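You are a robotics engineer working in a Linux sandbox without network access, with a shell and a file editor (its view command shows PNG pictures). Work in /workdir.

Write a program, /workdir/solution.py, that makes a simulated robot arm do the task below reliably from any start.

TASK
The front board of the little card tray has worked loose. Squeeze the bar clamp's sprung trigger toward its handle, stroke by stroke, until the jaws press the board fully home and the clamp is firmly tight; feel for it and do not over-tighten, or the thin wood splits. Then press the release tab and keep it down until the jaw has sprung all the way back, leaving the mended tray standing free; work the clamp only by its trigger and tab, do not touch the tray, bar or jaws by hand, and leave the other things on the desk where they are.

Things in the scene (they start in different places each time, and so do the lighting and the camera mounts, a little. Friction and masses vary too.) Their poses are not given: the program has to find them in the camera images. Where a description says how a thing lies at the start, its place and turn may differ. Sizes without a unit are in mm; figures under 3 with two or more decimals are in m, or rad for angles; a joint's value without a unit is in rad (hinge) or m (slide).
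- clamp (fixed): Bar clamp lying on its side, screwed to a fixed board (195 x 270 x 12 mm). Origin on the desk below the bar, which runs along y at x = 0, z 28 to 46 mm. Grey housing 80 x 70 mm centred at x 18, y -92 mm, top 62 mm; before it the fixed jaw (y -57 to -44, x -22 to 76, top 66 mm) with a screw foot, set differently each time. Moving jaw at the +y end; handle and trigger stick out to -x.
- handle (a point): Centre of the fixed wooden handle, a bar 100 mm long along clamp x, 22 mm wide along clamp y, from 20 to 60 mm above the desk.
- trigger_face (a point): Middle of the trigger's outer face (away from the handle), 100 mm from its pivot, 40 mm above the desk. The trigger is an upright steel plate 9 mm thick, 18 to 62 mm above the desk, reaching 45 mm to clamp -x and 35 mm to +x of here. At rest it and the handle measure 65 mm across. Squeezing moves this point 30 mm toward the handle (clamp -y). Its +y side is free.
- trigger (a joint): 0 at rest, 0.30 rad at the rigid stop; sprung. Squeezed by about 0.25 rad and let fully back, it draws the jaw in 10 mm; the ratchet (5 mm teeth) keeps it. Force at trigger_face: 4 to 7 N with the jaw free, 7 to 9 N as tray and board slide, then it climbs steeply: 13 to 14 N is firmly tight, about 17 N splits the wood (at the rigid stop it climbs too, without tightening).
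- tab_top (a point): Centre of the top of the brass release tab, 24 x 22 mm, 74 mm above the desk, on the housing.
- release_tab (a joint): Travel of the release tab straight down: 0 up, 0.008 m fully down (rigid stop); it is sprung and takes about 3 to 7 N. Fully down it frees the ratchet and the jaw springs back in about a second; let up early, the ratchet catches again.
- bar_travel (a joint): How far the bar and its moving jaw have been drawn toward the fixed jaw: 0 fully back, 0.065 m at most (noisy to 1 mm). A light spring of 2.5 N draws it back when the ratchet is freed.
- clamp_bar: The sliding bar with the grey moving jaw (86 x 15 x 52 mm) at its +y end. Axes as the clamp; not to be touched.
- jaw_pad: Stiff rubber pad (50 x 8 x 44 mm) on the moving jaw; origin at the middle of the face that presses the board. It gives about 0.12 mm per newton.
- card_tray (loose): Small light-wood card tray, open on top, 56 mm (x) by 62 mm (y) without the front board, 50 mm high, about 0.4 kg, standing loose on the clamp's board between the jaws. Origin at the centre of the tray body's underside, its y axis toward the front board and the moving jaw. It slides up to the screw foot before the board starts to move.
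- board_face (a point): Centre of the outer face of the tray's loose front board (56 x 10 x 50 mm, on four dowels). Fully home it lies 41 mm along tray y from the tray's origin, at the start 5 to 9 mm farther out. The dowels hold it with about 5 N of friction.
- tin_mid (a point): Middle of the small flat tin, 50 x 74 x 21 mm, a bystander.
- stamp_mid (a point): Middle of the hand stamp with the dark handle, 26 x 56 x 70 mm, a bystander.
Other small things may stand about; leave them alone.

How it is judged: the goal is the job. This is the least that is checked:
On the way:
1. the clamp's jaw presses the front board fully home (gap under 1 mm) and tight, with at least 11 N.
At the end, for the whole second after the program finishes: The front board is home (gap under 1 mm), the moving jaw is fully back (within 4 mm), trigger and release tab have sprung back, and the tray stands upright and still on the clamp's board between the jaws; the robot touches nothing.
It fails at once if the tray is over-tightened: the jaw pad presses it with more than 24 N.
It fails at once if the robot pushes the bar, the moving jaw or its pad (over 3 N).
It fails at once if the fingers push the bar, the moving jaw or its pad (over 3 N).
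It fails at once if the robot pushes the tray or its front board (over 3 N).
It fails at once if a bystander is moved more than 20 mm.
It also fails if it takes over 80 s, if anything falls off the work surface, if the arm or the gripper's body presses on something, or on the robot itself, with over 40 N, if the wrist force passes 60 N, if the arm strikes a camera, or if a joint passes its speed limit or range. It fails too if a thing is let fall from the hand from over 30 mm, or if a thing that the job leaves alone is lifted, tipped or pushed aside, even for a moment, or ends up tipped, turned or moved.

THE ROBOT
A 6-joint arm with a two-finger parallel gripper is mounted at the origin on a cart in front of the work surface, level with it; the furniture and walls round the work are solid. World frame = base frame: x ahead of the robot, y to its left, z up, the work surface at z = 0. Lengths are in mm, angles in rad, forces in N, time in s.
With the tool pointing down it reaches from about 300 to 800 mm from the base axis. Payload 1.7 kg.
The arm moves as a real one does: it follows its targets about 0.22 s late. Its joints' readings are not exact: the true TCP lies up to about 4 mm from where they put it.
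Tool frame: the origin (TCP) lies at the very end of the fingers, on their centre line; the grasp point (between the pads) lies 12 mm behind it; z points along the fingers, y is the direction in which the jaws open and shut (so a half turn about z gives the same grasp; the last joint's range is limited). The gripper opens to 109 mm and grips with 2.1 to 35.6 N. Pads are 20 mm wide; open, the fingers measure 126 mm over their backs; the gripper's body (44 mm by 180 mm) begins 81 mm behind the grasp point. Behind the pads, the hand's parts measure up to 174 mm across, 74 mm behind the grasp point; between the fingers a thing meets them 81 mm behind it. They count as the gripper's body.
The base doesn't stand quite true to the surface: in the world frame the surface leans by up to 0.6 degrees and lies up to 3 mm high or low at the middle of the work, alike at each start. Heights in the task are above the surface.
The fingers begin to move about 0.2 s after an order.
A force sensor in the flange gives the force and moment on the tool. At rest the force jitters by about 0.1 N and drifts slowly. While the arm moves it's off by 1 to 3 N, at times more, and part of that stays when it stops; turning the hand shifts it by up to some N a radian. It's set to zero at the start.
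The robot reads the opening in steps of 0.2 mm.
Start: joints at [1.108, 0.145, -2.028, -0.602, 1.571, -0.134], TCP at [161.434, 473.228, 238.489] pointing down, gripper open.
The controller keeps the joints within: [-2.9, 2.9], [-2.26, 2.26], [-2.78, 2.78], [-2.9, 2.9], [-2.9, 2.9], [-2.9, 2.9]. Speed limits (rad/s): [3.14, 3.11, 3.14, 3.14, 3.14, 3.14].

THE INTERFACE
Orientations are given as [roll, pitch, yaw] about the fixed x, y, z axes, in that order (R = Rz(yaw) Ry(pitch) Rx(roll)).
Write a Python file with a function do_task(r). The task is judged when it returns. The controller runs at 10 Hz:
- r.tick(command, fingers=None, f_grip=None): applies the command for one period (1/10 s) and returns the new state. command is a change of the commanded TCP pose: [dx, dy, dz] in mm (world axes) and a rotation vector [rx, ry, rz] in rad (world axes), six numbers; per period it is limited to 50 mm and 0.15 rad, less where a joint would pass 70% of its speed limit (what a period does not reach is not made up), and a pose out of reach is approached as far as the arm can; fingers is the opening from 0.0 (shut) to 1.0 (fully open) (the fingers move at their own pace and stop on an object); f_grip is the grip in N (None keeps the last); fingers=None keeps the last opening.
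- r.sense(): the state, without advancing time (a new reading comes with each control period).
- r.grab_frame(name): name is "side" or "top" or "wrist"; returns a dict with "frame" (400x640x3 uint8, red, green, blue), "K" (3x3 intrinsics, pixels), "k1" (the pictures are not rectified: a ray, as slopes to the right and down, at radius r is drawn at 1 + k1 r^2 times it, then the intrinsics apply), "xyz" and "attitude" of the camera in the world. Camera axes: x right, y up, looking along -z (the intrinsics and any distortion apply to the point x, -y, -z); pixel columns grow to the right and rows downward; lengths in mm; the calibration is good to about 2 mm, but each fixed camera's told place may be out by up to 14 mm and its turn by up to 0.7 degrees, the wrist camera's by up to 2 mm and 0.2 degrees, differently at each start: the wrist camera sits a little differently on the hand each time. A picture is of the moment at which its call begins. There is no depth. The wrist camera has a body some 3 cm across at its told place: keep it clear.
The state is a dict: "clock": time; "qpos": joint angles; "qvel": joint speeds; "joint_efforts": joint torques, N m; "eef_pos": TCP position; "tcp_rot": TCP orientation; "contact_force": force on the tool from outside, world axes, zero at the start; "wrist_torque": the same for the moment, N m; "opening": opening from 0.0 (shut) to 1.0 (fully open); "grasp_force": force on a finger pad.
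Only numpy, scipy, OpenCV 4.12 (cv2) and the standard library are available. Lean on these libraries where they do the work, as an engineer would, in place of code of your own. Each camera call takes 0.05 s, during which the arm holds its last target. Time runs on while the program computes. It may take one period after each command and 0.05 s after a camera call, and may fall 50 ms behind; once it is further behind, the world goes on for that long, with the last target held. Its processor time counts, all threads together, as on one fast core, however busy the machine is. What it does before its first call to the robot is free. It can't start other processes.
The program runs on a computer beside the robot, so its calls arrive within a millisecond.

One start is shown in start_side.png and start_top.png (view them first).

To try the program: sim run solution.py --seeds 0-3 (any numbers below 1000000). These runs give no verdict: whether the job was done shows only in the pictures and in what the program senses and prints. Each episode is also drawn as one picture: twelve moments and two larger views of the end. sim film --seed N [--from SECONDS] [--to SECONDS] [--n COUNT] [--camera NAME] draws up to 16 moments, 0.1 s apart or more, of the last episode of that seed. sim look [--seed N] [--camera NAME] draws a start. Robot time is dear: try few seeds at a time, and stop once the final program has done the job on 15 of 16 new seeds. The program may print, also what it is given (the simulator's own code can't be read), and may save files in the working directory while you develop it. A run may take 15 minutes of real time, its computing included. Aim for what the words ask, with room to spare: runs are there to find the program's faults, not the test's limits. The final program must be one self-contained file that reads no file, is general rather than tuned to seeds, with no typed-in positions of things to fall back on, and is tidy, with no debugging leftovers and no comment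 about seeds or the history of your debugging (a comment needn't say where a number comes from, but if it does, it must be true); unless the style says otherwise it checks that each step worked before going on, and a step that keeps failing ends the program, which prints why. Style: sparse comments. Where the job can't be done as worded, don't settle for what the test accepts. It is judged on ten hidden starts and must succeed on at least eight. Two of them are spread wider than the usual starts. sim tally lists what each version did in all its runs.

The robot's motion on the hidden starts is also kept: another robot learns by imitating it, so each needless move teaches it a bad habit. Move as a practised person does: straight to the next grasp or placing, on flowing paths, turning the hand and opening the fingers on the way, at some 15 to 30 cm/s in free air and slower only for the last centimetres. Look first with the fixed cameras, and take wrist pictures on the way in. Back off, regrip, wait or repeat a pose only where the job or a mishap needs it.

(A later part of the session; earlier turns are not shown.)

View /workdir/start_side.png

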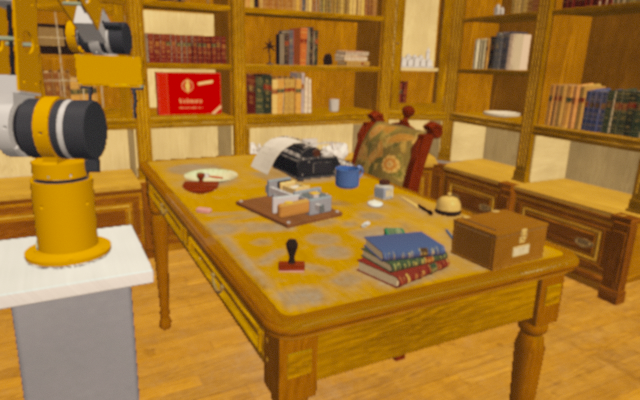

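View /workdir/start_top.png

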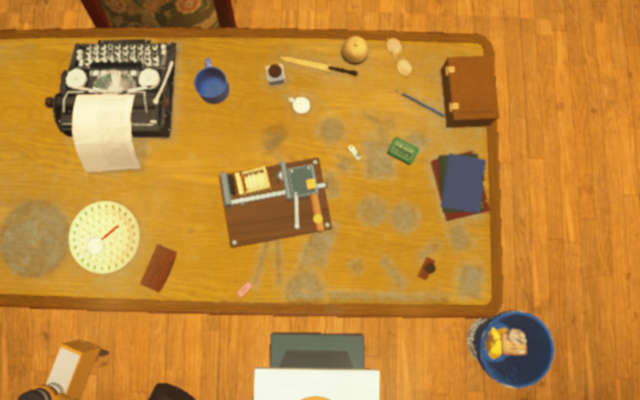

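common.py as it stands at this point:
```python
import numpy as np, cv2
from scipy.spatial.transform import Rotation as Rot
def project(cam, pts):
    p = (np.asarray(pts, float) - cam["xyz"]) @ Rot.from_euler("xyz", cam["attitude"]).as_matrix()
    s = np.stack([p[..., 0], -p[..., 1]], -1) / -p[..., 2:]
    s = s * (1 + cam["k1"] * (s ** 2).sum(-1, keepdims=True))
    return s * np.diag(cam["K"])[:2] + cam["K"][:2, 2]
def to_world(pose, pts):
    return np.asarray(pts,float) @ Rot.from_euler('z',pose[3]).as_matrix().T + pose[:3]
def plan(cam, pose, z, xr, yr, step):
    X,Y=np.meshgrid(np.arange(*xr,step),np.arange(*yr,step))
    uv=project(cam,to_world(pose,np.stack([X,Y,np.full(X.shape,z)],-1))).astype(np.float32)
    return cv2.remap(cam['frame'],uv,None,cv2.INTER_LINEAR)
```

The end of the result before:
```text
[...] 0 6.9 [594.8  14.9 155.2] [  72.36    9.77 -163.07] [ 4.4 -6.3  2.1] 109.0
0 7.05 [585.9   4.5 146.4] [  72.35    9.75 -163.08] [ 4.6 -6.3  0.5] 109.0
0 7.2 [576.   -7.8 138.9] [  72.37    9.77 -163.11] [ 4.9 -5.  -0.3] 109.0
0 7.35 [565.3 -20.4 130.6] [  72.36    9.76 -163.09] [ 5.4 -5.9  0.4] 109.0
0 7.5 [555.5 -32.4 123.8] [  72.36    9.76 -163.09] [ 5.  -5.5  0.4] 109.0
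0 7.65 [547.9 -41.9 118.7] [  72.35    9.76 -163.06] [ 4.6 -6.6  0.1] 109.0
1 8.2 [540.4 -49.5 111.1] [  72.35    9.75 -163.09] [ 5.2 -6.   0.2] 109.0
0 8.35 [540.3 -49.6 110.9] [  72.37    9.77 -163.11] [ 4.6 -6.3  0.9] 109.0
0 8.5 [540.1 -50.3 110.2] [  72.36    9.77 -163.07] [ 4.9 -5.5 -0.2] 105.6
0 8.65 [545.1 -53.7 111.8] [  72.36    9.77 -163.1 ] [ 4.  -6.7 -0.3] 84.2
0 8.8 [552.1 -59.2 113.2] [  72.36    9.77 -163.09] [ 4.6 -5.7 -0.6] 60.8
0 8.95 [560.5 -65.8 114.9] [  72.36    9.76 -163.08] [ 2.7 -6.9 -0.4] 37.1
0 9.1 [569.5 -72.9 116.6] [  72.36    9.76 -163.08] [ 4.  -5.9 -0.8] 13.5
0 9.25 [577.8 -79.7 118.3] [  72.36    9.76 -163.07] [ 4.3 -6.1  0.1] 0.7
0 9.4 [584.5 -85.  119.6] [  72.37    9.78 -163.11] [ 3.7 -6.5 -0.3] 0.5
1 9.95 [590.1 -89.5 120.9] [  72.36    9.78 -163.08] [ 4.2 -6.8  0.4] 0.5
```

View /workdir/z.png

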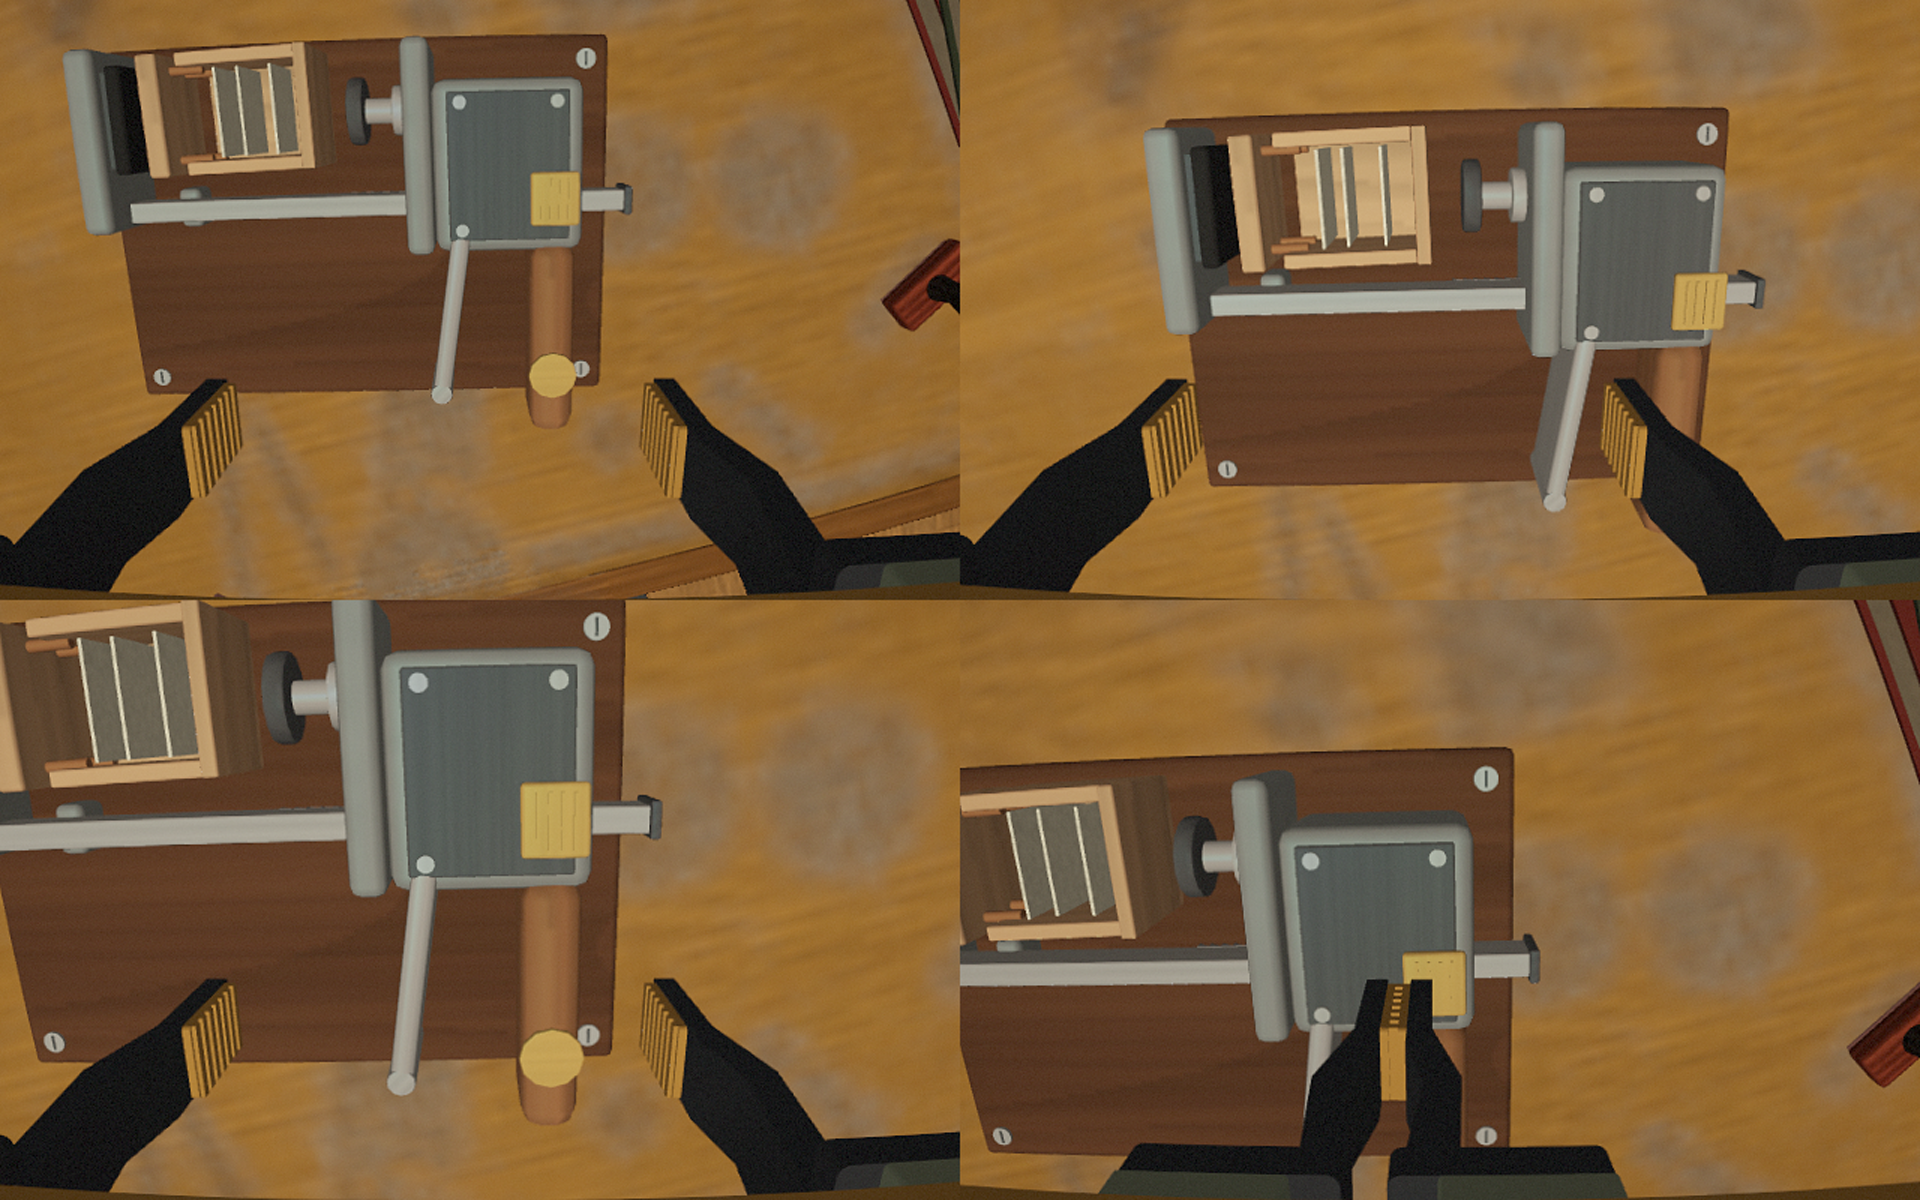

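```bash
cd /workdir; cat > tri.py <<'E'
from common import *
import pickle
from scipy.optimize import least_squares
o=pickle.load(open('d/w0.pkl','rb'))
C=[f for s,f,k in o if k]
off=[(0,0),(960,0),(0,600),(960,600)]
F=dict(sA=[(586,58),(1707,133),(597,626),(1486,778)],sB=[(162,377),(1227,469),(54,1042),(1002,1136)],sC=[(581,369),None,(588,1035),(1486,1136)],
r1=[(459,102),(1597,194),(418,682),(1310,861)],r2=[(557,100),(1703,193),(559,679),(1437,858)],r3=[(462,231),(1591,332),(425,864),(1322,1015)],
tip=[(442,395),(1555,502),(401,1083),None],disc=[(552,375),None,(551,1058),None],
t1=[(531,172),(1674,274),(521,783),(1404,953)],t2=[(579,171),(1727,273),(591,782),(1466,951)],t3=[(578,225),(1724,329),(589,857),(1466,1015)],t4=[(531,226),(1673,330),(523,858),None],
bA=[(607,35),(1728,108),None,(1513,747)],bB=[(148,393),(1210,487),(39,1062),None],bC=[(599,385),None,(611,1054),None],
end=[(627,198),(1758,290),(656,818),(1534,958)])
W={}
for n,l in F.items():
    obs=[]
    for c,p,of in zip(C,l,off):
        if p is None: continue
        p=(np.array(p)-of+.5)/1.5-.5
        if n[0] in 'sr' and n!='r3':
            x,y=np.round(p).astype(int); g=c['frame'][y-12:y+13,x-12:x+13,2]
            m=(g>(g.max()*.5+np.median(g)*.5)).astype(np.uint8); cs,_=cv2.findContours(m,cv2.RETR_EXTERNAL,cv2.CHAIN_APPROX_NONE)
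            cs=[k for k in cs if np.linalg.norm(k[:,0].mean(0)-12)<7]
            M=cv2.moments(cv2.convexHull(np.vstack(cs))); q=np.array([M['m10'],M['m01']])/M['m00']+[x-12,y-12]
            if np.linalg.norm(q-p)<1.2: p=q
        obs.append((c,p))
    s=least_squares(lambda X:np.concatenate([project(c,X)-p for c,p in obs]),[600,0,40]); W[n]=s.x
    print(n,s.x.round(1),np.abs(s.fun).max().round(2))
d=W['sB']-W['sC']; e=W['sA']-W['sC']; yaw=np.arctan2(-d[0],d[1]); print(yaw,np.arctan2(e[1],e[0]))
R=Rot.from_euler('z',yaw); org=(W['r1']+W['r2'])/2; 
c=(W['r2']+W['r3'])/2-R.apply([18,-92,0]); c[2]=np.mean([W[k][2] for k in('t1','t2','t3','t4')])-74; print(c)
for n in W: print(n,R.inv().apply(W[n]-c).round(1))
pose=np.r_[c,yaw]
a=plan(C[2],pose,61,(-140,90),(-160,20),.2)[...,::-1].copy()
for x in range(-140,90,10): cv2.line(a,((x+140)*5,0),((x+140)*5,900),(255,255,255) if x%50==0 else (0,160,0),1)
for y in range(-160,20,10): cv2.line(a,(0,(y+160)*5),(1200,(y+160)*5),(255,255,255) if y%50==0 else (0,160,0),1)
cv2.imwrite('z.png',a)
E
python3 tri.py
```

View /workdir/z.png

```text
sA [ 635.5 -131.7   11.1] 1.59
sB [525.2 146.   12.4] 1.54
sC [470.  -93.2  11.7] 0.92
r1 [627.4 -63.2  62.2] 2.17
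r2 [ 617.4 -106.2   61.5] 2.08
r3 [570.9 -50.1  61.8] 2.15
tip [493.6 -19.   59.8] 1.37
disc [489.7 -74.7  59.6] 0.4
t1 [589.5 -86.8  69.1] 2.05
t2 [ 584.7 -108.    69.8] 1.73
t3 [ 562.1 -102.4   71.8] 2.0
t4 [567.  -81.5  71.1] 1.58
bA [ 644.7 -146.2    5.4] 1.44
bB [517.1 159.6  11.1] 0.6
bC [ 454.7 -101.6    5.2] 0.09
end [ 563.5 -132.9   39.2] 1.51
-0.226630084069202 -0.22845656306844023
[597.27291972  15.56205809  -3.54628743]
sA [  70.4 -134.9   14.7]
sB [-99.6 110.9  16. ]
sC [ -99.6 -134.5   15.2]
r1 [ 47.  -69.9  65.7]
r2 [  47.  -114.1   65. ]
r3 [-11.  -69.9  65.3]
tip [-93.2 -57.   63.3]
disc [ -84.5 -112.2   63.2]
t1 [  15.4 -101.5   72.7]
t2 [  15.5 -123.2   73.3]
t3 [  -7.8 -122.8   75.4]
t4 [  -7.6 -101.4   74.6]
bA [  82.6 -147.     9. ]
bB [-110.5  122.3   14.7]
bC [-112.6 -146.2    8.8]
end [   0.4 -152.2   42.7]
```

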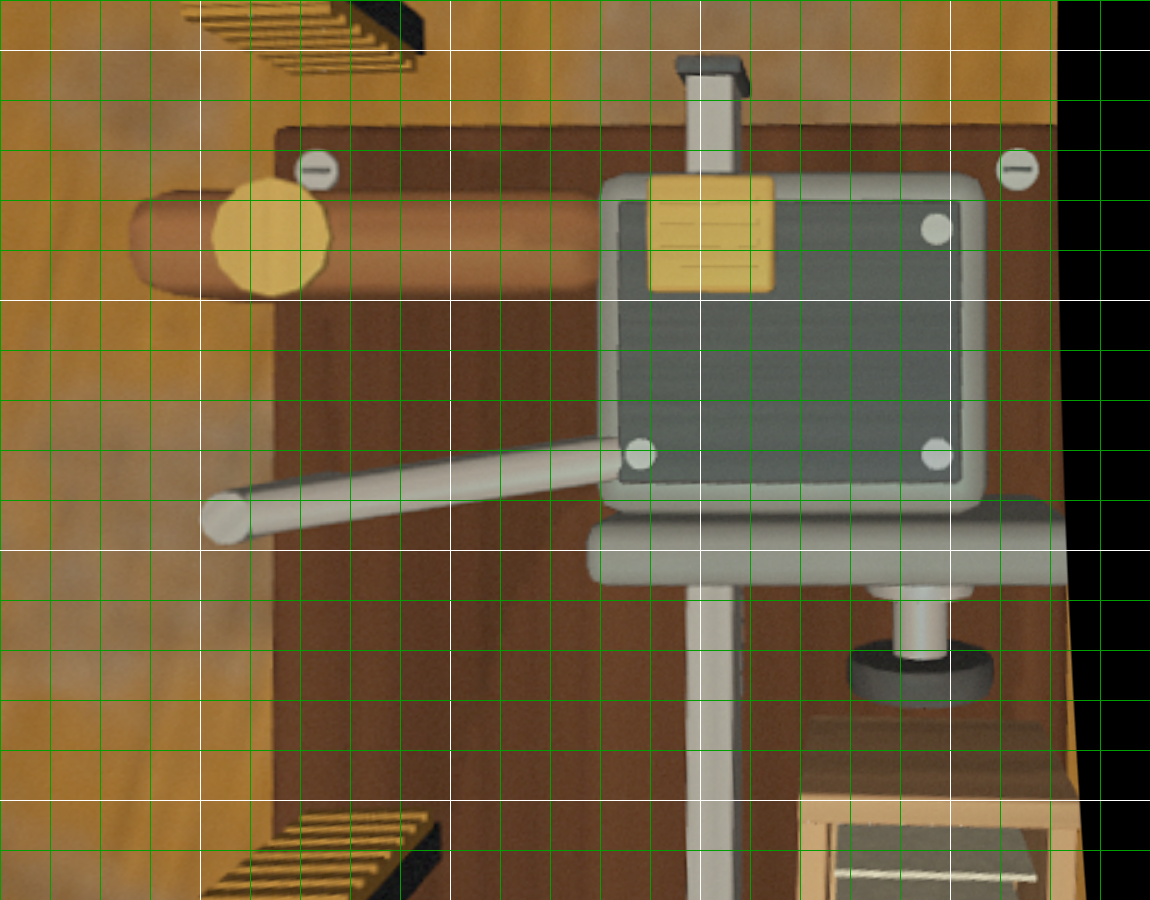

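```bash
cd /workdir; cat > vis.py <<'E'
import cv2
import numpy as np
from scipy.optimize import least_squares
from scipy.spatial.transform import Rotation as Rot

cv2.setNumThreads(1)

# Clamp frame, mm. Plan of the fixed parts: x0, x1, y0, y1, colour.
DESK = (205, 145, 45)
PLAN = [
    (-112, 83, -147, 123, (105, 62, 35)),
    (-114, -22, -123, -101, (190, 115, 55)),
    (-5, 5, -150, 110, (210, 215, 205)),
    (-22, 58, -127, -57, (150, 155, 145)),
    (-16, 52, -120, -64, (100, 112, 102)),
    (-22, 76, -57, -44, (165, 170, 160)),
    (-8, 16, -123, -101, (245, 205, 75)),
    (-95, -75, -122, -102, (245, 205, 75)),
    (-98, -57, -64, -55, (210, 215, 205)),
    (-57, -18, -70, -61, (210, 215, 205)),
]
# Bright screw and rivet heads: x, y, z, radius.
STUDS = np.array([
    (71, -135, 14, 5.5), (-100, 111, 14, 5.5), (-100, -135, 14, 5.5),
    (47, -70, 64, 3), (47, -114, 64, 3), (-11, -70, 64, 3),
])


class Failure(Exception):
    pass


class Frame:
    def __init__(self, origin, rot):
        self.origin, self.rot = np.asarray(origin, float), rot

    def world(self, pts):
        return np.asarray(pts, float) @ self.rot.as_matrix().T + self.origin

    @property
    def yaw(self):
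        return self.rot.as_euler("xyz")[2]


def project(cam, pts):
    p = (pts - cam["xyz"]) @ Rot.from_euler("xyz", cam["attitude"]).as_matrix()
    s = p[..., :2] * (1, -1) / -p[..., 2:]
    s = s * (1 + cam["k1"] * np.minimum((s ** 2).sum(-1, keepdims=True), 1.5))
    return s * np.diag(cam["K"])[:2] + cam["K"][:2, 2]


def rectify(cam, frame, xs, ys, z):
    """The picture resampled on a level grid of the frame; rows run along y."""
    grid = np.stack(np.broadcast_arrays(xs[None, :], ys[:, None], z), -1)
    uv = project(cam, frame.world(grid)).astype(np.float32)
    return cv2.remap(cam["frame"], uv, None, cv2.INTER_LINEAR)


def span(half, step):
    n = round(half / step)
    return np.arange(-n, n + 1) * step


def plan_template(xs, ys, yaw):
    c, s = np.cos(yaw), np.sin(yaw)
    x, y = c * xs[None, :] + s * ys[:, None], c * ys[:, None] - s * xs[None, :]
    img = np.full(x.shape + (3,), DESK, np.uint8)
    for x0, x1, y0, y1, colour in PLAN:
        img[(x > x0) & (x < x1) & (y > y0) & (y < y1)] = colour
    return cv2.GaussianBlur(img, (0, 0), 0.8)


def match_plan(cam, frame, view, window, z, step, yaws):
    """Best fit of the clamp's plan near a frame; view and window are x and y grids."""
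    img = cv2.GaussianBlur(rectify(cam, frame, *view, z), (0, 0), 0.8)
    fits = []
    for yaw in yaws:
        scores = cv2.matchTemplate(img, plan_template(*window, yaw), cv2.TM_CCOEFF_NORMED)
        _, score, _, (i, j) = cv2.minMaxLoc(scores)
        fits.append((score, view[0][i] - window[0][0], view[1][j] - window[1][0], yaw))
    score, x, y, yaw = max(fits)
    return Frame(frame.world((x, y, 0)), frame.rot * Rot.from_euler("z", yaw)), score


def find_from_top(cam):
    desk = Frame((580, 0, 0), Rot.identity())
    rough, _ = match_plan(cam, desk, (span(360, 5), span(480, 5)), (span(150, 5), span(170, 5)),
                          30, 5, span(1.2, 0.1))
    return match_plan(cam, rough, (span(145, 2.5), span(180, 2.5)), (span(125, 2.5), span(160, 2.5)),
                      30, 2.5, span(0.08, 0.02))


def find_studs(cam, clamp, reach):
    step, found = 0.4, []
    for x, y, z, radius in STUDS:
        t, v = span(radius + 2, step), span(radius + 2 + reach, step)
        disc = np.clip((radius - np.hypot(t[None, :], t[:, None])) / 0.8 + 0.5, 0, 1)
        blue = rectify(cam, clamp, x + v, y + v, z)[..., 2]
        scores = cv2.matchTemplate(np.float32(blue), np.float32(disc), cv2.TM_CCOEFF_NORMED)
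        _, score, _, (i, j) = cv2.minMaxLoc(scores)
        if score > 0.65:
            w = np.maximum(scores - 0.85 * score, 0)
            m = cv2.moments(w)
            dx, dy = np.array([m["m10"], m["m01"]]) / m["m00"] * step + v[0] - t[0]
            found.append(((x, y, z), project(cam, clamp.world((x + dx, y + dy, z)))))
    return found


def fit_studs(cam, clamp, found):
    pts, pixels = map(np.array, zip(*found))
    def frame(p):
        return Frame(p[:3], Rot.from_euler("xyz", p[3:]))
    def residual(p):
        return np.r_[(project(cam, frame(p).world(pts)) - pixels).ravel(), p[3:5] * 40]
    fit = least_squares(residual, np.r_[clamp.origin, 0, 0, clamp.yaw], x_scale=[1, 1, 1, .01, .01, .01])
    return frame(fit.x), np.abs(fit.fun).max()


def find_from_wrist(cam, clamp):
    near, score = match_plan(cam, clamp, (np.arange(-135, 101, 1.5), np.arange(-165, -4, 1.5)),
                             (np.arange(-100, 66, 1.5), np.arange(-130, -39, 1.5)), 62, 1.5, span(0.04, 0.04))
    found = find_studs(cam, near, 9)
    if len(found) < 4: return None, score, len(found), 0
    f, e = fit_studs(cam, near, found)
    return f, score, len(found), e
E
cat > t1.py <<'E'
from vis import *
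import pickle,time
s,f=pickle.load(open('d/s0.pkl','rb'))
t=time.time(); c,sc=find_from_top(f['top']); print(c.origin,c.yaw,sc,time.time()-t)
for n in [f'pics/look_{i}.png' for i in range(1,7)]+['start_top.png']:
    k,sc=find_from_top(dict(f['top'],frame=cv2.imread(n)[...,::-1].copy())); print(k.origin,k.yaw,sc)
o=pickle.load(open('d/w0.pkl','rb'))
obs=[]
for s,f,k in o[14:]:
    t=time.time(); g,sc,n,e=find_from_wrist(f,c)
    print(k,s['eef_pos'].round(),round(sc,2),n,round(e,2),g and (g.world((4,-112,74)).round(1),g.rot.as_euler('xyz').round(3)),round(time.time()-t,3))
    if g and n>=5 and e<2.5: obs.append((f,g,find_studs(f,g,3)))
idx={tuple(s[:3]):i for i,s in enumerate(STUDS)}
def res(p):
    X=STUDS[:,:3].copy(); X[3:,:2]+=p[:2]; X[3:,2]+=p[2]; X[3,0]+=p[3];X[4,0]+=p[3];X[4,1]+=p[4]; r=[]
    for n,(f,g,fo) in enumerate(obs):
        q=p[5+6*n:11+6*n]; F=Frame(g.origin+q[:3],Rot.from_rotvec(q[3:]*.01)*g.rot)
        r+=[project(f,F.world(X[idx[a]]))-b for a,b in fo]
    return np.concatenate(r)
z=least_squares(res,np.zeros(5+6*len(obs)),loss='soft_l1',f_scale=.3,max_nfev=30); print(z.x[:5],np.std(z.fun))
E
python3 t1.py
```

```text
[606.95349312  17.05316023   0.        ] -0.24 0.6965970396995544 0.3259758949279785
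[606.95349312  17.05316023   0.        ] -0.24 0.6965970396995544
[647.38834122 170.73880052   0.        ] 0.24000000000000007 0.6787580847740173
[565.49667333 157.45016644   0.        ] -0.17999999999999997 0.7164096236228943
[665.   0.   0.] 0.06 0.6299188733100891
[630.49667333  12.45016644   0.        ] -0.17999999999999997 0.6395362019538879
[540. 220.   0.] -0.08 0.7191030979156494
[608.04650688 142.05316023   0.        ] 0.17999999999999997 0.6397523880004883
0 [342. 233. 223.] 0.02 0 0 None 0.045
0 [362. 205. 221.] 0.05 1 0 None 0.04
0 [380. 178. 217.] 0.08 0 0 None 0.04
0 [400. 151. 215.] 0.22 2 0 None 0.042
0 [420. 125. 213.] 0.29 0 0 None 0.038
0 [439. 100. 211.] 0.37 2 0 None 0.039
0 [456.  76. 210.] 0.39 2 0 None 0.038
0 [473.  53. 208.] 0.43 2 0 None 0.038
0 [491.  33. 208.] 0.51 2 0 None 0.039
0 [506.  14. 206.] 0.65 4 0.32 (array([577.1, -93.3,  70.9]), array([ 0.002,  0.003, -0.228])) 0.058
0 [518.  -2. 204.] 0.79 5 0.22 (array([576.9, -93.5,  70.8]), array([ 0.002,  0.005, -0.228])) 0.05
0 [528. -16. 203.] 0.84 6 0.28 (array([576.7, -93.7,  70.2]), array([ 0.005,  0.003, -0.228])) 0.05
0 [536. -26. 202.] 0.83 6 0.35 (array([576.5, -93.8,  70.2]), array([ 0.005,  0.004, -0.228])) 0.051
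0 [541. -34. 201.] 0.83 6 0.29 (array([576.3, -93.8,  70.3]), array([ 0.004,  0.003, -0.228])) 0.052
1 [545. -39. 201.] 0.82 6 0.35 (array([576.2, -93.8,  70.3]), array([ 0.004,  0.003, -0.228])) 0.051
0 [545. -39. 201.] 0.82 6 0.36 (array([576.2, -93.8,  70.2]), array([ 0.005,  0.003, -0.228])) 0.051
0 [546. -40. 200.] 0.82 6 0.35 (array([576.2, -93.8,  70.3]), array([ 0.005,  0.003, -0.228])) 0.052
0 [549. -35. 195.] 0.82 6 0.33 (array([576.2, -94. ,  70.2]), array([ 0.005,  0.003, -0.228])) 0.051
0 [558. -26. 191.] 0.82 6 0.61 (array([576.3, -94.1,  70.5]), array([ 0.006,  0.001, -0.232])) 0.051
0 [567. -16. 184.] 0.81 4 0.24 (array([576.5, -94.2,  70.6]), array([ 0.003,  0.006, -0.231])) 0.052
0 [577.  -5. 177.] 0.76 4 0.27 (array([576.6, -94.6,  70.3]), array([ 0.003,  0.006, -0.231])) 0.052
0 [586.   5. 170.] 0.68 4 0.28 (array([576.7, -94.8,  70.3]), array([ 0.003,  0.005, -0.231])) 0.052
0 [594.  13. 165.] 0.56 5 0.27 (array([576.6, -95. ,  69.5]), array([ 0.003,  0.002, -0.233])) 0.052
1 [600.  20. 161.] 0.47 5 0.27 (array([576.7, -95.2,  69.6]), array([ 0.003,  0.002, -0.233])) 0.054
0 [600.  20. 161.] 0.47 5 0.24 (array([576.7, -95.2,  69.6]), array([ 0.003,  0.002, -0.233])) 0.052
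0 [601.  20. 162.] 0.46 5 0.24 (array([576.7, -95.3,  69.5]), array([ 0.003,  0.002, -0.233])) 0.051
0 [595.  15. 155.] 0.5 5 0.3 (array([576.7, -95.1,  69.7]), array([ 0.002,  0.002, -0.233])) 0.051
0 [586.   4. 146.] 0.59 4 0.23 (array([576.7, -94.9,  70.2]), array([ 0.004,  0.005, -0.23 ])) 0.054
0 [576.  -8. 139.] 0.72 4 0.26 (array([576.5, -94.7,  70.6]), array([ 0.003,  0.005, -0.231])) 0.051
0 [565. -20. 131.] 0.77 4 0.29 (array([576.4, -94.5,  70.7]), array([ 0.004,  0.005, -0.23 ])) 0.051
0 [556. -32. 124.] 0.78 5 0.41 (array([576.1, -94.2,  70.6]), array([ 0.005, -0.   , -0.235])) 0.052
0 [548. -42. 119.] 0.78 6 0.63 (array([576.1, -94.3,  70.5]), array([ 0.004,  0.003, -0.228])) 0.054
1 [540. -49. 111.] 0.78 6 0.55 (array([576. , -94.2,  70.5]), array([ 0.005,  0.002, -0.228])) 0.05
0 [540. -50. 111.] 0.78 6 0.52 (array([576. , -94.2,  70.5]), array([ 0.005,  0.002, -0.228])) 0.05
0 [540. -50. 110.] 0.78 6 0.52 (array([576. , -94.2,  70.5]), array([ 0.005,  0.002, -0.228])) 0.05
0 [545. -54. 112.] 0.77 6 0.54 (array([575.8, -94.2,  70.5]), array([ 0.005,  0.001, -0.228])) 0.051
0 [552. -59. 113.] 0.76 5 0.41 (array([575.8, -94.2,  71.2]), array([-0.   ,  0.007, -0.229])) 0.05
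0 [561. -66. 115.] 0.66 5 0.44 (array([575.6, -94.3,  71. ]), array([ 0.001,  0.007, -0.229])) 0.05
0 [569. -73. 117.] 0.34 5 0.53 (array([575.4, -94.4,  71. ]), array([-0.003,  0.007, -0.227])) 0.051
0 [578. -80. 118.] 0.4 6 0.58 (array([575.1, -94.6,  70.6]), array([ 0.005,  0.001, -0.228])) 0.051
0 [584. -85. 120.] 0.37 6 0.6 (array([574.9, -94.7,  70.7]), array([ 0.005, -0.   , -0.228])) 0.051
1 [590. -89. 121.] 0.36 6 0.6 (array([574.8, -94.8,  70.7]), array([ 0.005, -0.001, -0.228])) 0.051
[ 0.03458056  0.69100542  0.03949424  0.23848371 -0.44104968] 0.14999775789455827
```

```bash
cd /workdir; sed -i 's/(71, -135, 14, 5.5), (-100, 111, 14, 5.5), (-100, -135, 14, 5.5)/(71, -135.5, 14, 5.5), (-100, 110.5, 14, 5.5), (-100, -135.5, 14, 5.5)/' vis.py
cat > arm.py <<'E'

class Arm:
    """Hand pointing down; its x, y, z and yaw follow a sum of overlapping smooth moves."""

    def __init__(self, r):
        self.r = r
        self.state = r.sense()
        self.sent = np.r_[self.state["eef_pos"], self.state["tcp_rot"][2]]
        self.goal = self.sent.copy()
        self.moves = []

    @property
    def now(self):
        return self.r.sense()["clock"]

    @property
    def busy(self):
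        return bool(self.moves)

    @property
    def force(self):
        return self.state["contact_force"]

    @property
    def opening(self):
        return self.state["opening"] * 109

    def shift(self, delta, duration, delay=0.0):
        delta = np.asarray(delta, float)
        self.goal = self.goal + delta
        self.moves.append((delta, self.now + delay, duration))

    def step(self, opening=None, grip=None):
        t = self.now + 0.1
        self.moves = [m for m in self.moves if t < m[1] + m[2]]
        pose = self.goal.copy()
        for delta, start, duration in self.moves:
            u = max((t - start) / duration, 0)
            pose -= delta * (1 - u * u * (3 - 2 * u))
        d, self.sent = pose - self.sent, pose
        fingers = None if opening is None else float(np.clip(opening / 109, 0, 1))
        self.state = self.r.tick([*d[:3], 0, 0, d[3]], fingers, grip)

E
cat > log.py <<'E'

import pickle, os
class Spy:
    def __init__(s,r): s.r=r; s.L=[]; s.F=[]
    def sense(s): return s.r.sense()
    def tick(s,c,fingers=None,f_grip=None):
        st=s.r.tick(c,fingers,f_grip); s.L.append((np.array(c),fingers,f_grip,st)); return st
    def grab_frame(s,n):
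        t=s.r.sense()['clock']; f=s.r.grab_frame(n); s.F.append((t,n,f)); return f
_do=do_task
def do_task(r):
    s=Spy(r); key='%.0f'%(r.grab_frame('top')['K'][0,0]*1000)
    try:
        _do(s)
        if 'after' in globals(): after(s)
    finally:
        pickle.dump((s.L,s.F),open('/workdir/d/r%s.pkl'%key,'wb')); print('log',key)
E
cat > e1.py <<'E'
def do_task(r):
    clamp,sc=find_from_top(r.grab_frame('top'))
    a=Arm(r)
    def grasp(c): return np.r_[c.world((-68,-104,33)),c.yaw-.15]
    g=grasp(clamp); d=g-a.goal; d[2]=170-a.goal[2]
    T=np.linalg.norm(d[:3])/220; a.shift(d,T)
    while a.busy: a.step()
    clamp,sc,n,e=find_from_wrist(r.grab_frame('wrist'),clamp); print(sc,n,e)
    d=grasp(clamp)-a.goal; print(d); d[2]=-55; a.shift(d,.7)
    while a.busy: a.step()
    a.step();a.step()
    clamp,sc,n,e=find_from_wrist(r.grab_frame('wrist'),clamp); print(sc,n,e)
    d=grasp(clamp)-a.goal; print(d);a.shift(d,1.2)
    while a.busy: a.step()
    for i in range(6): a.step()
    print(a.state['eef_pos'],a.goal)
    r.grab_frame('wrist')
    R=Rot.from_euler('z',a.goal[3]).inv(); f0=a.force.copy(); m0=a.state['wrist_torque'].copy()
    def show(w): print('%.2f cmd %.1f op %.1f gf %.2f'%(a.now,w,a.opening,a.state['grasp_force']),R.apply(a.force-f0).round(2),R.apply(a.state['wrist_torque']-m0).round(3),R.apply(a.state['eef_pos']-a.goal[:3]).round(2))
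    def F(): return R.apply(a.force-f0)[1]
    for k,(grip,rate) in enumerate([(2.5,2),(12,2),(12,4)]):
        w=109
        print('stroke',grip)
        while w>(70 if k==0 else 42) and F()<12:
            w-=rate; a.step(w,grip); show(w)
        for i in range(5): a.step(); show(w)
        r.grab_frame('wrist')
        for i in range(8): a.step(109); show(109)
        r.grab_frame('wrist')
E
cat vis.py arm.py e1.py log.py > run.py; sim run run.py --seeds 0
```

```text
seed 0: ran (18.55 s)
  peaks (forces smoothed over 0.04 s; joint_speed as a share of its limit): {'wrist_N': 10.78, 'joint_speed': 0.26}
  printed:
    0.79770827293396 5 0.3318454491384273
    [-8.34767041e+00 -9.39767107e-01 -1.40038040e+02  1.17389914e-02]
    0.650970458984375 4 0.2618039811263202
    [-1.13189206e-01 -1.24196515e-01 -8.51111256e+01  6.90261240e-04]
    [507.68839805 -68.3839536   30.86164649] [ 5.07720578e+02 -6.88661742e+01  2.98888744e+01 -3.77570747e-01]
    stroke 2.5
    6.05 cmd 107.0 op 109.0 gf 0.00 [-0.08  0.   -0.06] [ 0.017  0.007 -0.015] [-0.29  0.42  0.77]
    6.15 cmd 105.0 op 109.0 gf 0.00 [ 0.21  0.32 -0.46] [ 0.014  0.003 -0.003] [-0.33  0.42  0.69]
    6.25 cmd 103.0 op 107.3 gf 0.00 [-0.04  0.34 -0.33] [ 0.01   0.    -0.011] [-0.33  0.42  0.68]
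    6.35 cmd 101.0 op 105.2 gf 0.00 [ 0.07  0.52 -0.16] [ 0.003 -0.006 -0.017] [-0.36  0.42  0.63]
    6.45 cmd 99.0 op 103.3 gf 0.00 [-0.03  0.39 -0.35] [ 0.024 -0.004 -0.011] [-0.36  0.42  0.63]
    6.55 cmd 97.0 op 101.2 gf 0.00 [ 0.16  0.34 -0.29] [ 0.006 -0.003 -0.014] [-0.35  0.4   0.63]
    6.65 cmd 95.0 op 99.3 gf 0.00 [-0.01  0.28 -0.55] [ 0.003 -0.003 -0.017] [-0.35  0.41  0.64]
    6.75 cmd 93.0 op 97.2 gf 0.00 [0.21 0.68 0.02] [ 0.017  0.008 -0.01 ] [-0.36  0.4   0.64]
    6.85 cmd 91.0 op 95.3 gf 0.00 [ 0.28  0.43 -0.17] [ 0.009 -0.    -0.016] [-0.35  0.42  0.64]
    6.95 cmd 89.0 op 93.3 gf 0.00 [-0.12  0.51 -0.14] [ 0.012  0.007 -0.021] [-0.35  0.41  0.64]
    7.05 cmd 87.0 op 91.4 gf 0.19 [ 0.19  0.69 -0.27] [ 0.092 -0.01  -0.021] [-0.36  0.44  0.63]
    7.15 cmd 85.0 op 89.3 gf 1.31 [-0.52  3.22 -0.44] [0.521 0.018 0.007] [-0.39  0.54  0.6 ]
    7.25 cmd 83.0 op 87.4 gf 1.36 [-1.14  3.44 -0.24] [0.567 0.167 0.052] [-0.41  0.56  0.6 ]
    7.35 cmd 81.0 op 85.3 gf 2.06 [-0.45  5.06 -0.71] [0.774 0.09  0.042] [-0.41  0.68  0.61]
    7.45 cmd 79.0 op 83.4 gf 2.10 [-0.34  4.57 -0.85] [0.787 0.139 0.063] [-0.43  0.71  0.6 ]
    7.55 cmd 77.0 op 81.3 gf 2.28 [-2.05  5.35 -0.8 ] [0.871 0.424 0.118] [-0.4   0.72  0.6 ]
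    7.65 cmd 75.0 op 80.3 gf 2.53 [-1.12  5.76 -1.37] [0.942 0.297 0.089] [-0.38  0.74  0.61]
    7.75 cmd 73.0 op 80.3 gf 2.53 [-1.31  5.93 -1.75] [0.943 0.294 0.091] [-0.4   0.73  0.59]
    7.85 cmd 71.0 op 80.3 gf 2.53 [-1.25  5.81 -1.69] [0.947 0.298 0.101] [-0.38  0.74  0.61]
    7.95 cmd 69.0 op 80.3 gf 2.53 [-1.09  6.1  -1.57] [0.938 0.297 0.077] [-0.37  0.73  0.61]
    8.05 cmd 69.0 op 80.3 gf 2.53 [-1.19  6.24 -1.74] [0.947 0.295 0.089] [-0.38  0.74  0.6 ]
    8.15 cmd 69.0 op 80.3 gf 2.53 [-1.23  6.24 -1.42] [0.929 0.291 0.099] [-0.4   0.74  0.59]
    8.25 cmd 69.0 op 80.3 gf 2.53 [-1.12  5.87 -1.24] [0.94  0.299 0.099] [-0.39  0.73  0.6 ]
    8.35 cmd 69.0 op 80.3 gf 2.53 [-1.25  5.86 -1.18] [0.943 0.298 0.096] [-0.39  0.75  0.61]
    8.45 cmd 69.0 op 80.3 gf 2.53 [-1.13  6.22 -1.22] [0.937 0.291 0.1  ] [-0.42  0.74  0.58]
    8.60 cmd 109.0 op 80.3 gf 2.53 [-1.19  5.98 -1.35] [0.946 0.292 0.086] [-0.39  0.75  0.61]
    8.70 cmd 109.0 op 80.3 gf 2.53 [-1.06  6.1  -1.58] [0.938 0.3   0.094] [-0.41  0.74  0.59]
    8.80 cmd 109.0 op 90.0 gf 1.34 [ 0.26  3.13 -1.48] [0.462 0.034 0.016] [-0.36  0.61  0.61]
    8.90 cmd 109.0 op 104.4 gf 0.00 [-0.26  0.4  -0.3 ] [ 0.015  0.009 -0.001] [0.15 0.32 0.88]
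    9.00 cmd 109.0 op 108.3 gf 0.00 [-0.3  0.4 -0.1] [ 0.019  0.013 -0.015] [0.22 0.32 0.92]
    9.10 cmd 109.0 op 108.9 gf 0.00 [-0.42  0.6  -0.02] [ 0.005  0.011 -0.017] [0.22 0.33 0.92]
    9.20 cmd 109.0 op 109.0 gf 0.00 [-0.31  0.35 -0.13] [ 0.021  0.014 -0.009] [0.2  0.33 0.9 ]
    9.30 cmd 109.0 op 109.0 gf 0.00 [-0.19  0.3   0.01] [ 0.01   0.01  -0.006] [0.19 0.33 0.89]
    stroke 12
    9.45 cmd 107.0 op 109.0 gf 0.00 [-0.24  0.36 -0.2 ] [ 0.012  0.011 -0.007] [0.19 0.34 0.89]
    9.55 cmd 105.0 op 109.0 gf 0.00 [-0.3   0.36  0.08] [ 0.013  0.016 -0.007] [0.2  0.34 0.91]
    9.65 cmd 103.0 op 107.3 gf 0.00 [-0.25  0.06  0.15] [ 0.007  0.009 -0.002] [0.21 0.35 0.9 ]
    9.75 cmd 101.0 op 105.2 gf 0.00 [-0.38 -0.02 -0.03] [ 0.009  0.008 -0.013] [0.21 0.34 0.91]
    9.85 cmd 99.0 op 103.3 gf 0.00 [-0.06  0.43  0.21] [ 0.008  0.015 -0.005] [0.22 0.34 0.92]
    9.95 cmd 97.0 op 101.2 gf 0.00 [-0.18  0.32  0.22] [ 0.015  0.013 -0.007] [0.2  0.34 0.9 ]
    10.05 cmd 95.0 op 99.3 gf 0.00 [-0.26  0.06 -0.14] [0.006 0.011 0.001] [0.21 0.34 0.91]
    10.15 cmd 93.0 op 97.2 gf 0.00 [-0.19  0.21 -0.06] [ 0.012  0.008 -0.011] [0.21 0.33 0.93]
    10.25 cmd 91.0 op 95.3 gf 0.00 [-0.43  0.09  0.34] [ 0.019  0.013 -0.004] [0.21 0.34 0.91]
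    10.35 cmd 89.0 op 93.3 gf 0.00 [-0.14  0.16 -0.02] [ 0.013  0.02  -0.007] [0.2  0.32 0.89]
    10.45 cmd 87.0 op 91.4 gf 0.73 [ 0.12  1.94 -0.94] [ 0.275 -0.089 -0.042] [0.21 0.41 0.91]
    10.55 cmd 85.0 op 89.3 gf 1.31 [-0.33  3.24 -0.89] [0.506 0.047 0.015] [0.19 0.44 0.9 ]
    10.65 cmd 83.0 op 87.4 gf 1.48 [-0.86  3.43 -0.42] [0.564 0.178 0.062] [0.16 0.47 0.88]
    10.75 cmd 81.0 op 85.3 gf 2.06 [-1.53  4.5  -0.74] [0.79  0.198 0.071] [0.15 0.54 0.87]
    10.85 cmd 79.0 op 83.4 gf 2.13 [-1.35  4.73 -0.78] [0.81  0.222 0.071] [0.15 0.56 0.88]
    10.95 cmd 77.0 op 81.3 gf 2.36 [-1.1   5.3  -1.25] [0.872 0.187 0.067] [0.14 0.59 0.87]
    11.05 cmd 75.0 op 79.4 gf 2.74 [-0.34  6.1  -2.04] [0.997 0.058 0.046] [0.12 0.64 0.86]
    11.15 cmd 73.0 op 77.3 gf 2.74 [ 0.01  5.8  -3.01] [ 0.979 -0.034  0.023] [0.1  0.71 0.84]
    11.25 cmd 71.0 op 75.4 gf 2.80 [ 0.76  5.82 -3.48] [ 0.991 -0.168 -0.007] [0.14 0.7  0.87]
    11.35 cmd 69.0 op 73.3 gf 2.83 [ 1.2   6.02 -4.12] [ 1.005 -0.297 -0.013] [0.15 0.71 0.87]
    11.45 cmd 67.0 op 71.4 gf 2.86 [ 2.25  6.26 -4.62] [ 1.003 -0.508 -0.047] [0.17 0.72 0.9 ]
    11.55 cmd 65.0 op 69.3 gf 3.01 [ 2.24  7.01 -5.42] [ 1.035 -0.417 -0.034] [0.24 0.71 0.91]
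    11.65 cmd 63.0 op 67.4 gf 2.01 [ 0.78  4.48 -2.32] [ 0.715 -0.22  -0.019] [0.29 0.66 0.86]
    11.75 cmd 61.0 op 65.4 gf 2.25 [ 2.31  4.91 -3.32] [ 0.828 -0.407 -0.043] [0.34 0.69 0.88]
    11.85 cmd 59.0 op 63.3 gf 2.27 [ 2.73  5.12 -3.73] [ 0.834 -0.502 -0.057] [0.39 0.69 0.91]
    11.95 cmd 57.0 op 61.4 gf 2.30 [ 3.55  5.53 -3.93] [ 0.87  -0.541 -0.066] [0.46 0.7  0.94]
    12.05 cmd 55.0 op 59.3 gf 2.79 [ 3.2   6.17 -4.45] [ 1.046 -0.568 -0.05 ] [0.51 0.77 0.97]
    12.15 cmd 53.0 op 57.4 gf 2.87 [ 4.15  6.71 -3.52] [ 1.125 -0.704 -0.053] [0.53 0.78 0.98]
    12.25 cmd 51.0 op 55.3 gf 2.91 [ 3.7   7.   -4.22] [ 1.137 -0.67  -0.052] [0.61 0.82 1.03]
    12.35 cmd 49.0 op 53.4 gf 2.96 [ 3.44  7.08 -3.82] [ 1.184 -0.655 -0.048] [0.67 0.85 1.07]
    12.45 cmd 47.0 op 51.3 gf 3.22 [ 3.71  7.35 -4.18] [ 1.288 -0.749 -0.063] [0.74 0.91 1.1 ]
    12.55 cmd 45.0 op 49.4 gf 3.23 [ 4.24  7.61 -3.61] [ 1.321 -0.776 -0.045] [0.77 0.98 1.13]
    12.65 cmd 43.0 op 47.3 gf 3.32 [ 4.41  8.11 -3.52] [ 1.38  -0.797 -0.052] [0.84 1.   1.17]
    12.75 cmd 41.0 op 45.4 gf 5.97 [ 0.46 -0.55 -0.49] [-0.072 -0.19  -0.036] [0.87 0.35 1.13]
    12.85 cmd 41.0 op 43.5 gf 8.00 [-2.86 -4.74  0.28] [-0.867  0.519 -0.065] [ 0.91 -0.58  1.06]
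    12.95 cmd 41.0 op 41.8 gf 10.49 [-6.72 -8.18  1.44] [-1.435  1.239 -0.136] [ 0.97 -1.41  1.01]
    13.05 cmd 41.0 op 41.6 gf 10.41 [-6.64 -8.02  1.69] [-1.423  1.265 -0.149] [ 0.99 -1.45  1.02]
    13.15 cmd 41.0 op 41.6 gf 10.41 [-6.39 -7.96  1.67] [-1.43   1.28  -0.149] [ 0.98 -1.46  1.  ]
    13.25 cmd 41.0 op 41.6 gf 10.41 [-6.61 -8.02  1.84] [-1.429  1.275 -0.137] [ 0.97 -1.46  1.01]
    13.40 cmd 109.0 op 41.6 gf 10.41 [-6.77 -8.03  1.7 ] [-1.442  1.274 -0.156] [ 1.   -1.45  1.03]
    13.50 cmd 109.0 op 41.6 gf 10.41 [-6.57 -8.    1.64] [-1.429  1.275 -0.132] [ 1.   -1.46  1.02]
    13.60 cmd 109.0 op 51.5 gf 1.83 [-3.25  1.71 -0.47] [0.474 0.725 0.122] [ 0.92 -0.08  1.08]
    13.70 cmd 109.0 op 66.4 gf 1.24 [-2.11  1.39 -0.34] [0.366 0.49  0.09 ] [ 0.94 -0.1   1.08]
    13.80 cmd 109.0 op 82.0 gf 1.04 [-1.02  0.81 -0.45] [0.268 0.263 0.067] [ 0.98 -0.14  1.11]
    13.90 cmd 109.0 op 97.8 gf 0.00 [-0.14  1.01 -0.26] [ 0.064  0.015 -0.009] [ 1.02 -0.28  1.13]
    14.00 cmd 109.0 op 107.5 gf 0.00 [-0.29  0.62 -0.31] [ 0.012  0.019 -0.012] [ 1.03 -0.3   1.14]
    14.10 cmd 109.0 op 108.9 gf 0.00 [-0.64  0.49  0.01] [ 0.018  0.019 -0.01 ] [ 1.04 -0.31  1.15]
    stroke 12
    14.25 cmd 105.0 op 109.0 gf 0.00 [-0.56  0.47 -0.06] [0.005 0.024 0.   ] [ 1.05 -0.32  1.16]
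    14.35 cmd 101.0 op 109.0 gf 0.00 [-0.42  0.33 -0.14] [ 0.003  0.016 -0.003] [ 1.05 -0.29  1.16]
    14.45 cmd 97.0 op 105.6 gf 0.00 [-0.61  0.27 -0.21] [ 0.013  0.022 -0.013] [ 1.03 -0.3   1.14]
    14.55 cmd 93.0 op 101.6 gf 0.00 [-0.64  0.42 -0.18] [-0.002  0.025 -0.01 ] [ 1.03 -0.3   1.14]
    14.65 cmd 89.0 op 97.6 gf 0.00 [-0.51  0.35 -0.36] [ 0.005  0.013 -0.014] [ 1.03 -0.32  1.13]
    14.75 cmd 85.0 op 93.6 gf 0.00 [-0.57  0.21 -0.25] [ 0.007  0.022 -0.008] [ 1.04 -0.34  1.14]
    14.85 cmd 81.0 op 89.6 gf 1.77 [-0.37  3.39 -1.13] [0.655 0.083 0.038] [ 1.01 -0.15  1.13]
    14.95 cmd 77.0 op 85.6 gf 2.09 [-0.9   4.21 -1.51] [0.774 0.166 0.065] [ 0.97 -0.09  1.1 ]
    15.05 cmd 73.0 op 81.6 gf 2.66 [-0.35  5.21 -1.55] [0.954 0.109 0.053] [0.95 0.   1.1 ]
    15.15 cmd 69.0 op 77.7 gf 3.06 [ 0.71  5.87 -3.4 ] [ 1.067 -0.221 -0.012] [0.98 0.13 1.12]
    15.25 cmd 65.0 op 73.7 gf 3.04 [ 2.86  6.21 -3.76] [ 1.051 -0.535 -0.065] [0.98 0.14 1.11]
    15.35 cmd 61.0 op 69.7 gf 3.22 [ 4.59  6.4  -4.18] [ 1.148 -0.812 -0.104] [1.02 0.17 1.16]
    15.45 cmd 57.0 op 65.7 gf 2.45 [ 4.2   5.47 -2.8 ] [ 0.929 -0.77  -0.099] [1.06 0.15 1.18]
    15.55 cmd 53.0 op 61.7 gf 2.63 [ 3.27  5.01 -3.38] [ 1.    -0.629 -0.068] [1.15 0.19 1.28]
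    15.65 cmd 49.0 op 57.7 gf 3.14 [ 4.85  6.7  -3.51] [ 1.233 -0.795 -0.07 ] [1.21 0.24 1.33]
    15.75 cmd 45.0 op 53.7 gf 3.21 [ 5.13  7.51 -3.25] [ 1.322 -0.836 -0.063] [1.27 0.3  1.39]
    15.85 cmd 41.0 op 49.8 gf 3.29 [ 4.39  7.93 -2.76] [ 1.386 -0.858 -0.068] [1.35 0.36 1.47]
    15.95 cmd 41.0 op 45.8 gf 2.84 [ 3.51  7.59 -2.14] [ 1.231 -0.73  -0.034] [1.45 0.39 1.54]
    16.05 cmd 41.0 op 42.0 gf 10.60 [-1.96 -7.56 -0.23] [-1.295  0.248 -0.02 ] [ 1.5  -1.28  1.42]
    16.15 cmd 41.0 op 41.6 gf 10.87 [-2.36 -7.93 -0.43] [-1.422  0.338 -0.017] [ 1.49 -1.42  1.41]
    16.25 cmd 41.0 op 41.6 gf 10.87 [-2.28 -7.77 -0.51] [-1.426  0.341 -0.016] [ 1.49 -1.42  1.42]
    16.35 cmd 41.0 op 41.6 gf 10.87 [-2.35 -7.64 -0.32] [-1.427  0.344 -0.011] [ 1.5  -1.41  1.42]
    16.50 cmd 109.0 op 41.6 gf 10.87 [-2.34 -7.7  -0.57] [-1.43   0.337 -0.023] [ 1.5  -1.43  1.42]
    16.60 cmd 109.0 op 41.6 gf 10.87 [-2.26 -7.87 -0.11] [-1.417  0.346 -0.015] [ 1.5  -1.44  1.41]
    16.70 cmd 109.0 op 51.3 gf 1.82 [-4.08  2.26 -0.75] [0.469 0.753 0.127] [ 1.33 -0.05  1.41]
    16.80 cmd 109.0 op 66.4 gf 1.24 [-2.71  2.07 -0.28] [0.391 0.514 0.098] [ 1.36 -0.04  1.43]
    16.90 cmd 109.0 op 82.0 gf 1.04 [-1.04  1.41 -0.09] [0.277 0.266 0.064] [ 1.36 -0.07  1.43]
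    17.00 cmd 109.0 op 97.6 gf 0.00 [ 0.47  0.26 -0.14] [ 0.032 -0.024 -0.008] [ 1.44 -0.24  1.48]
    17.10 cmd 109.0 op 107.5 gf 0.00 [0.27 0.43 0.12] [ 0.003 -0.011 -0.017] [ 1.45 -0.23  1.47]
    17.20 cmd 109.0 op 108.9 gf 0.00 [ 0.3  -0.03  0.18] [ 0.003 -0.006 -0.013] [ 1.43 -0.27  1.46]
    log 525030
seed 0 drawn, picture: /workdir/pics/film_3_0.png
1 run
```

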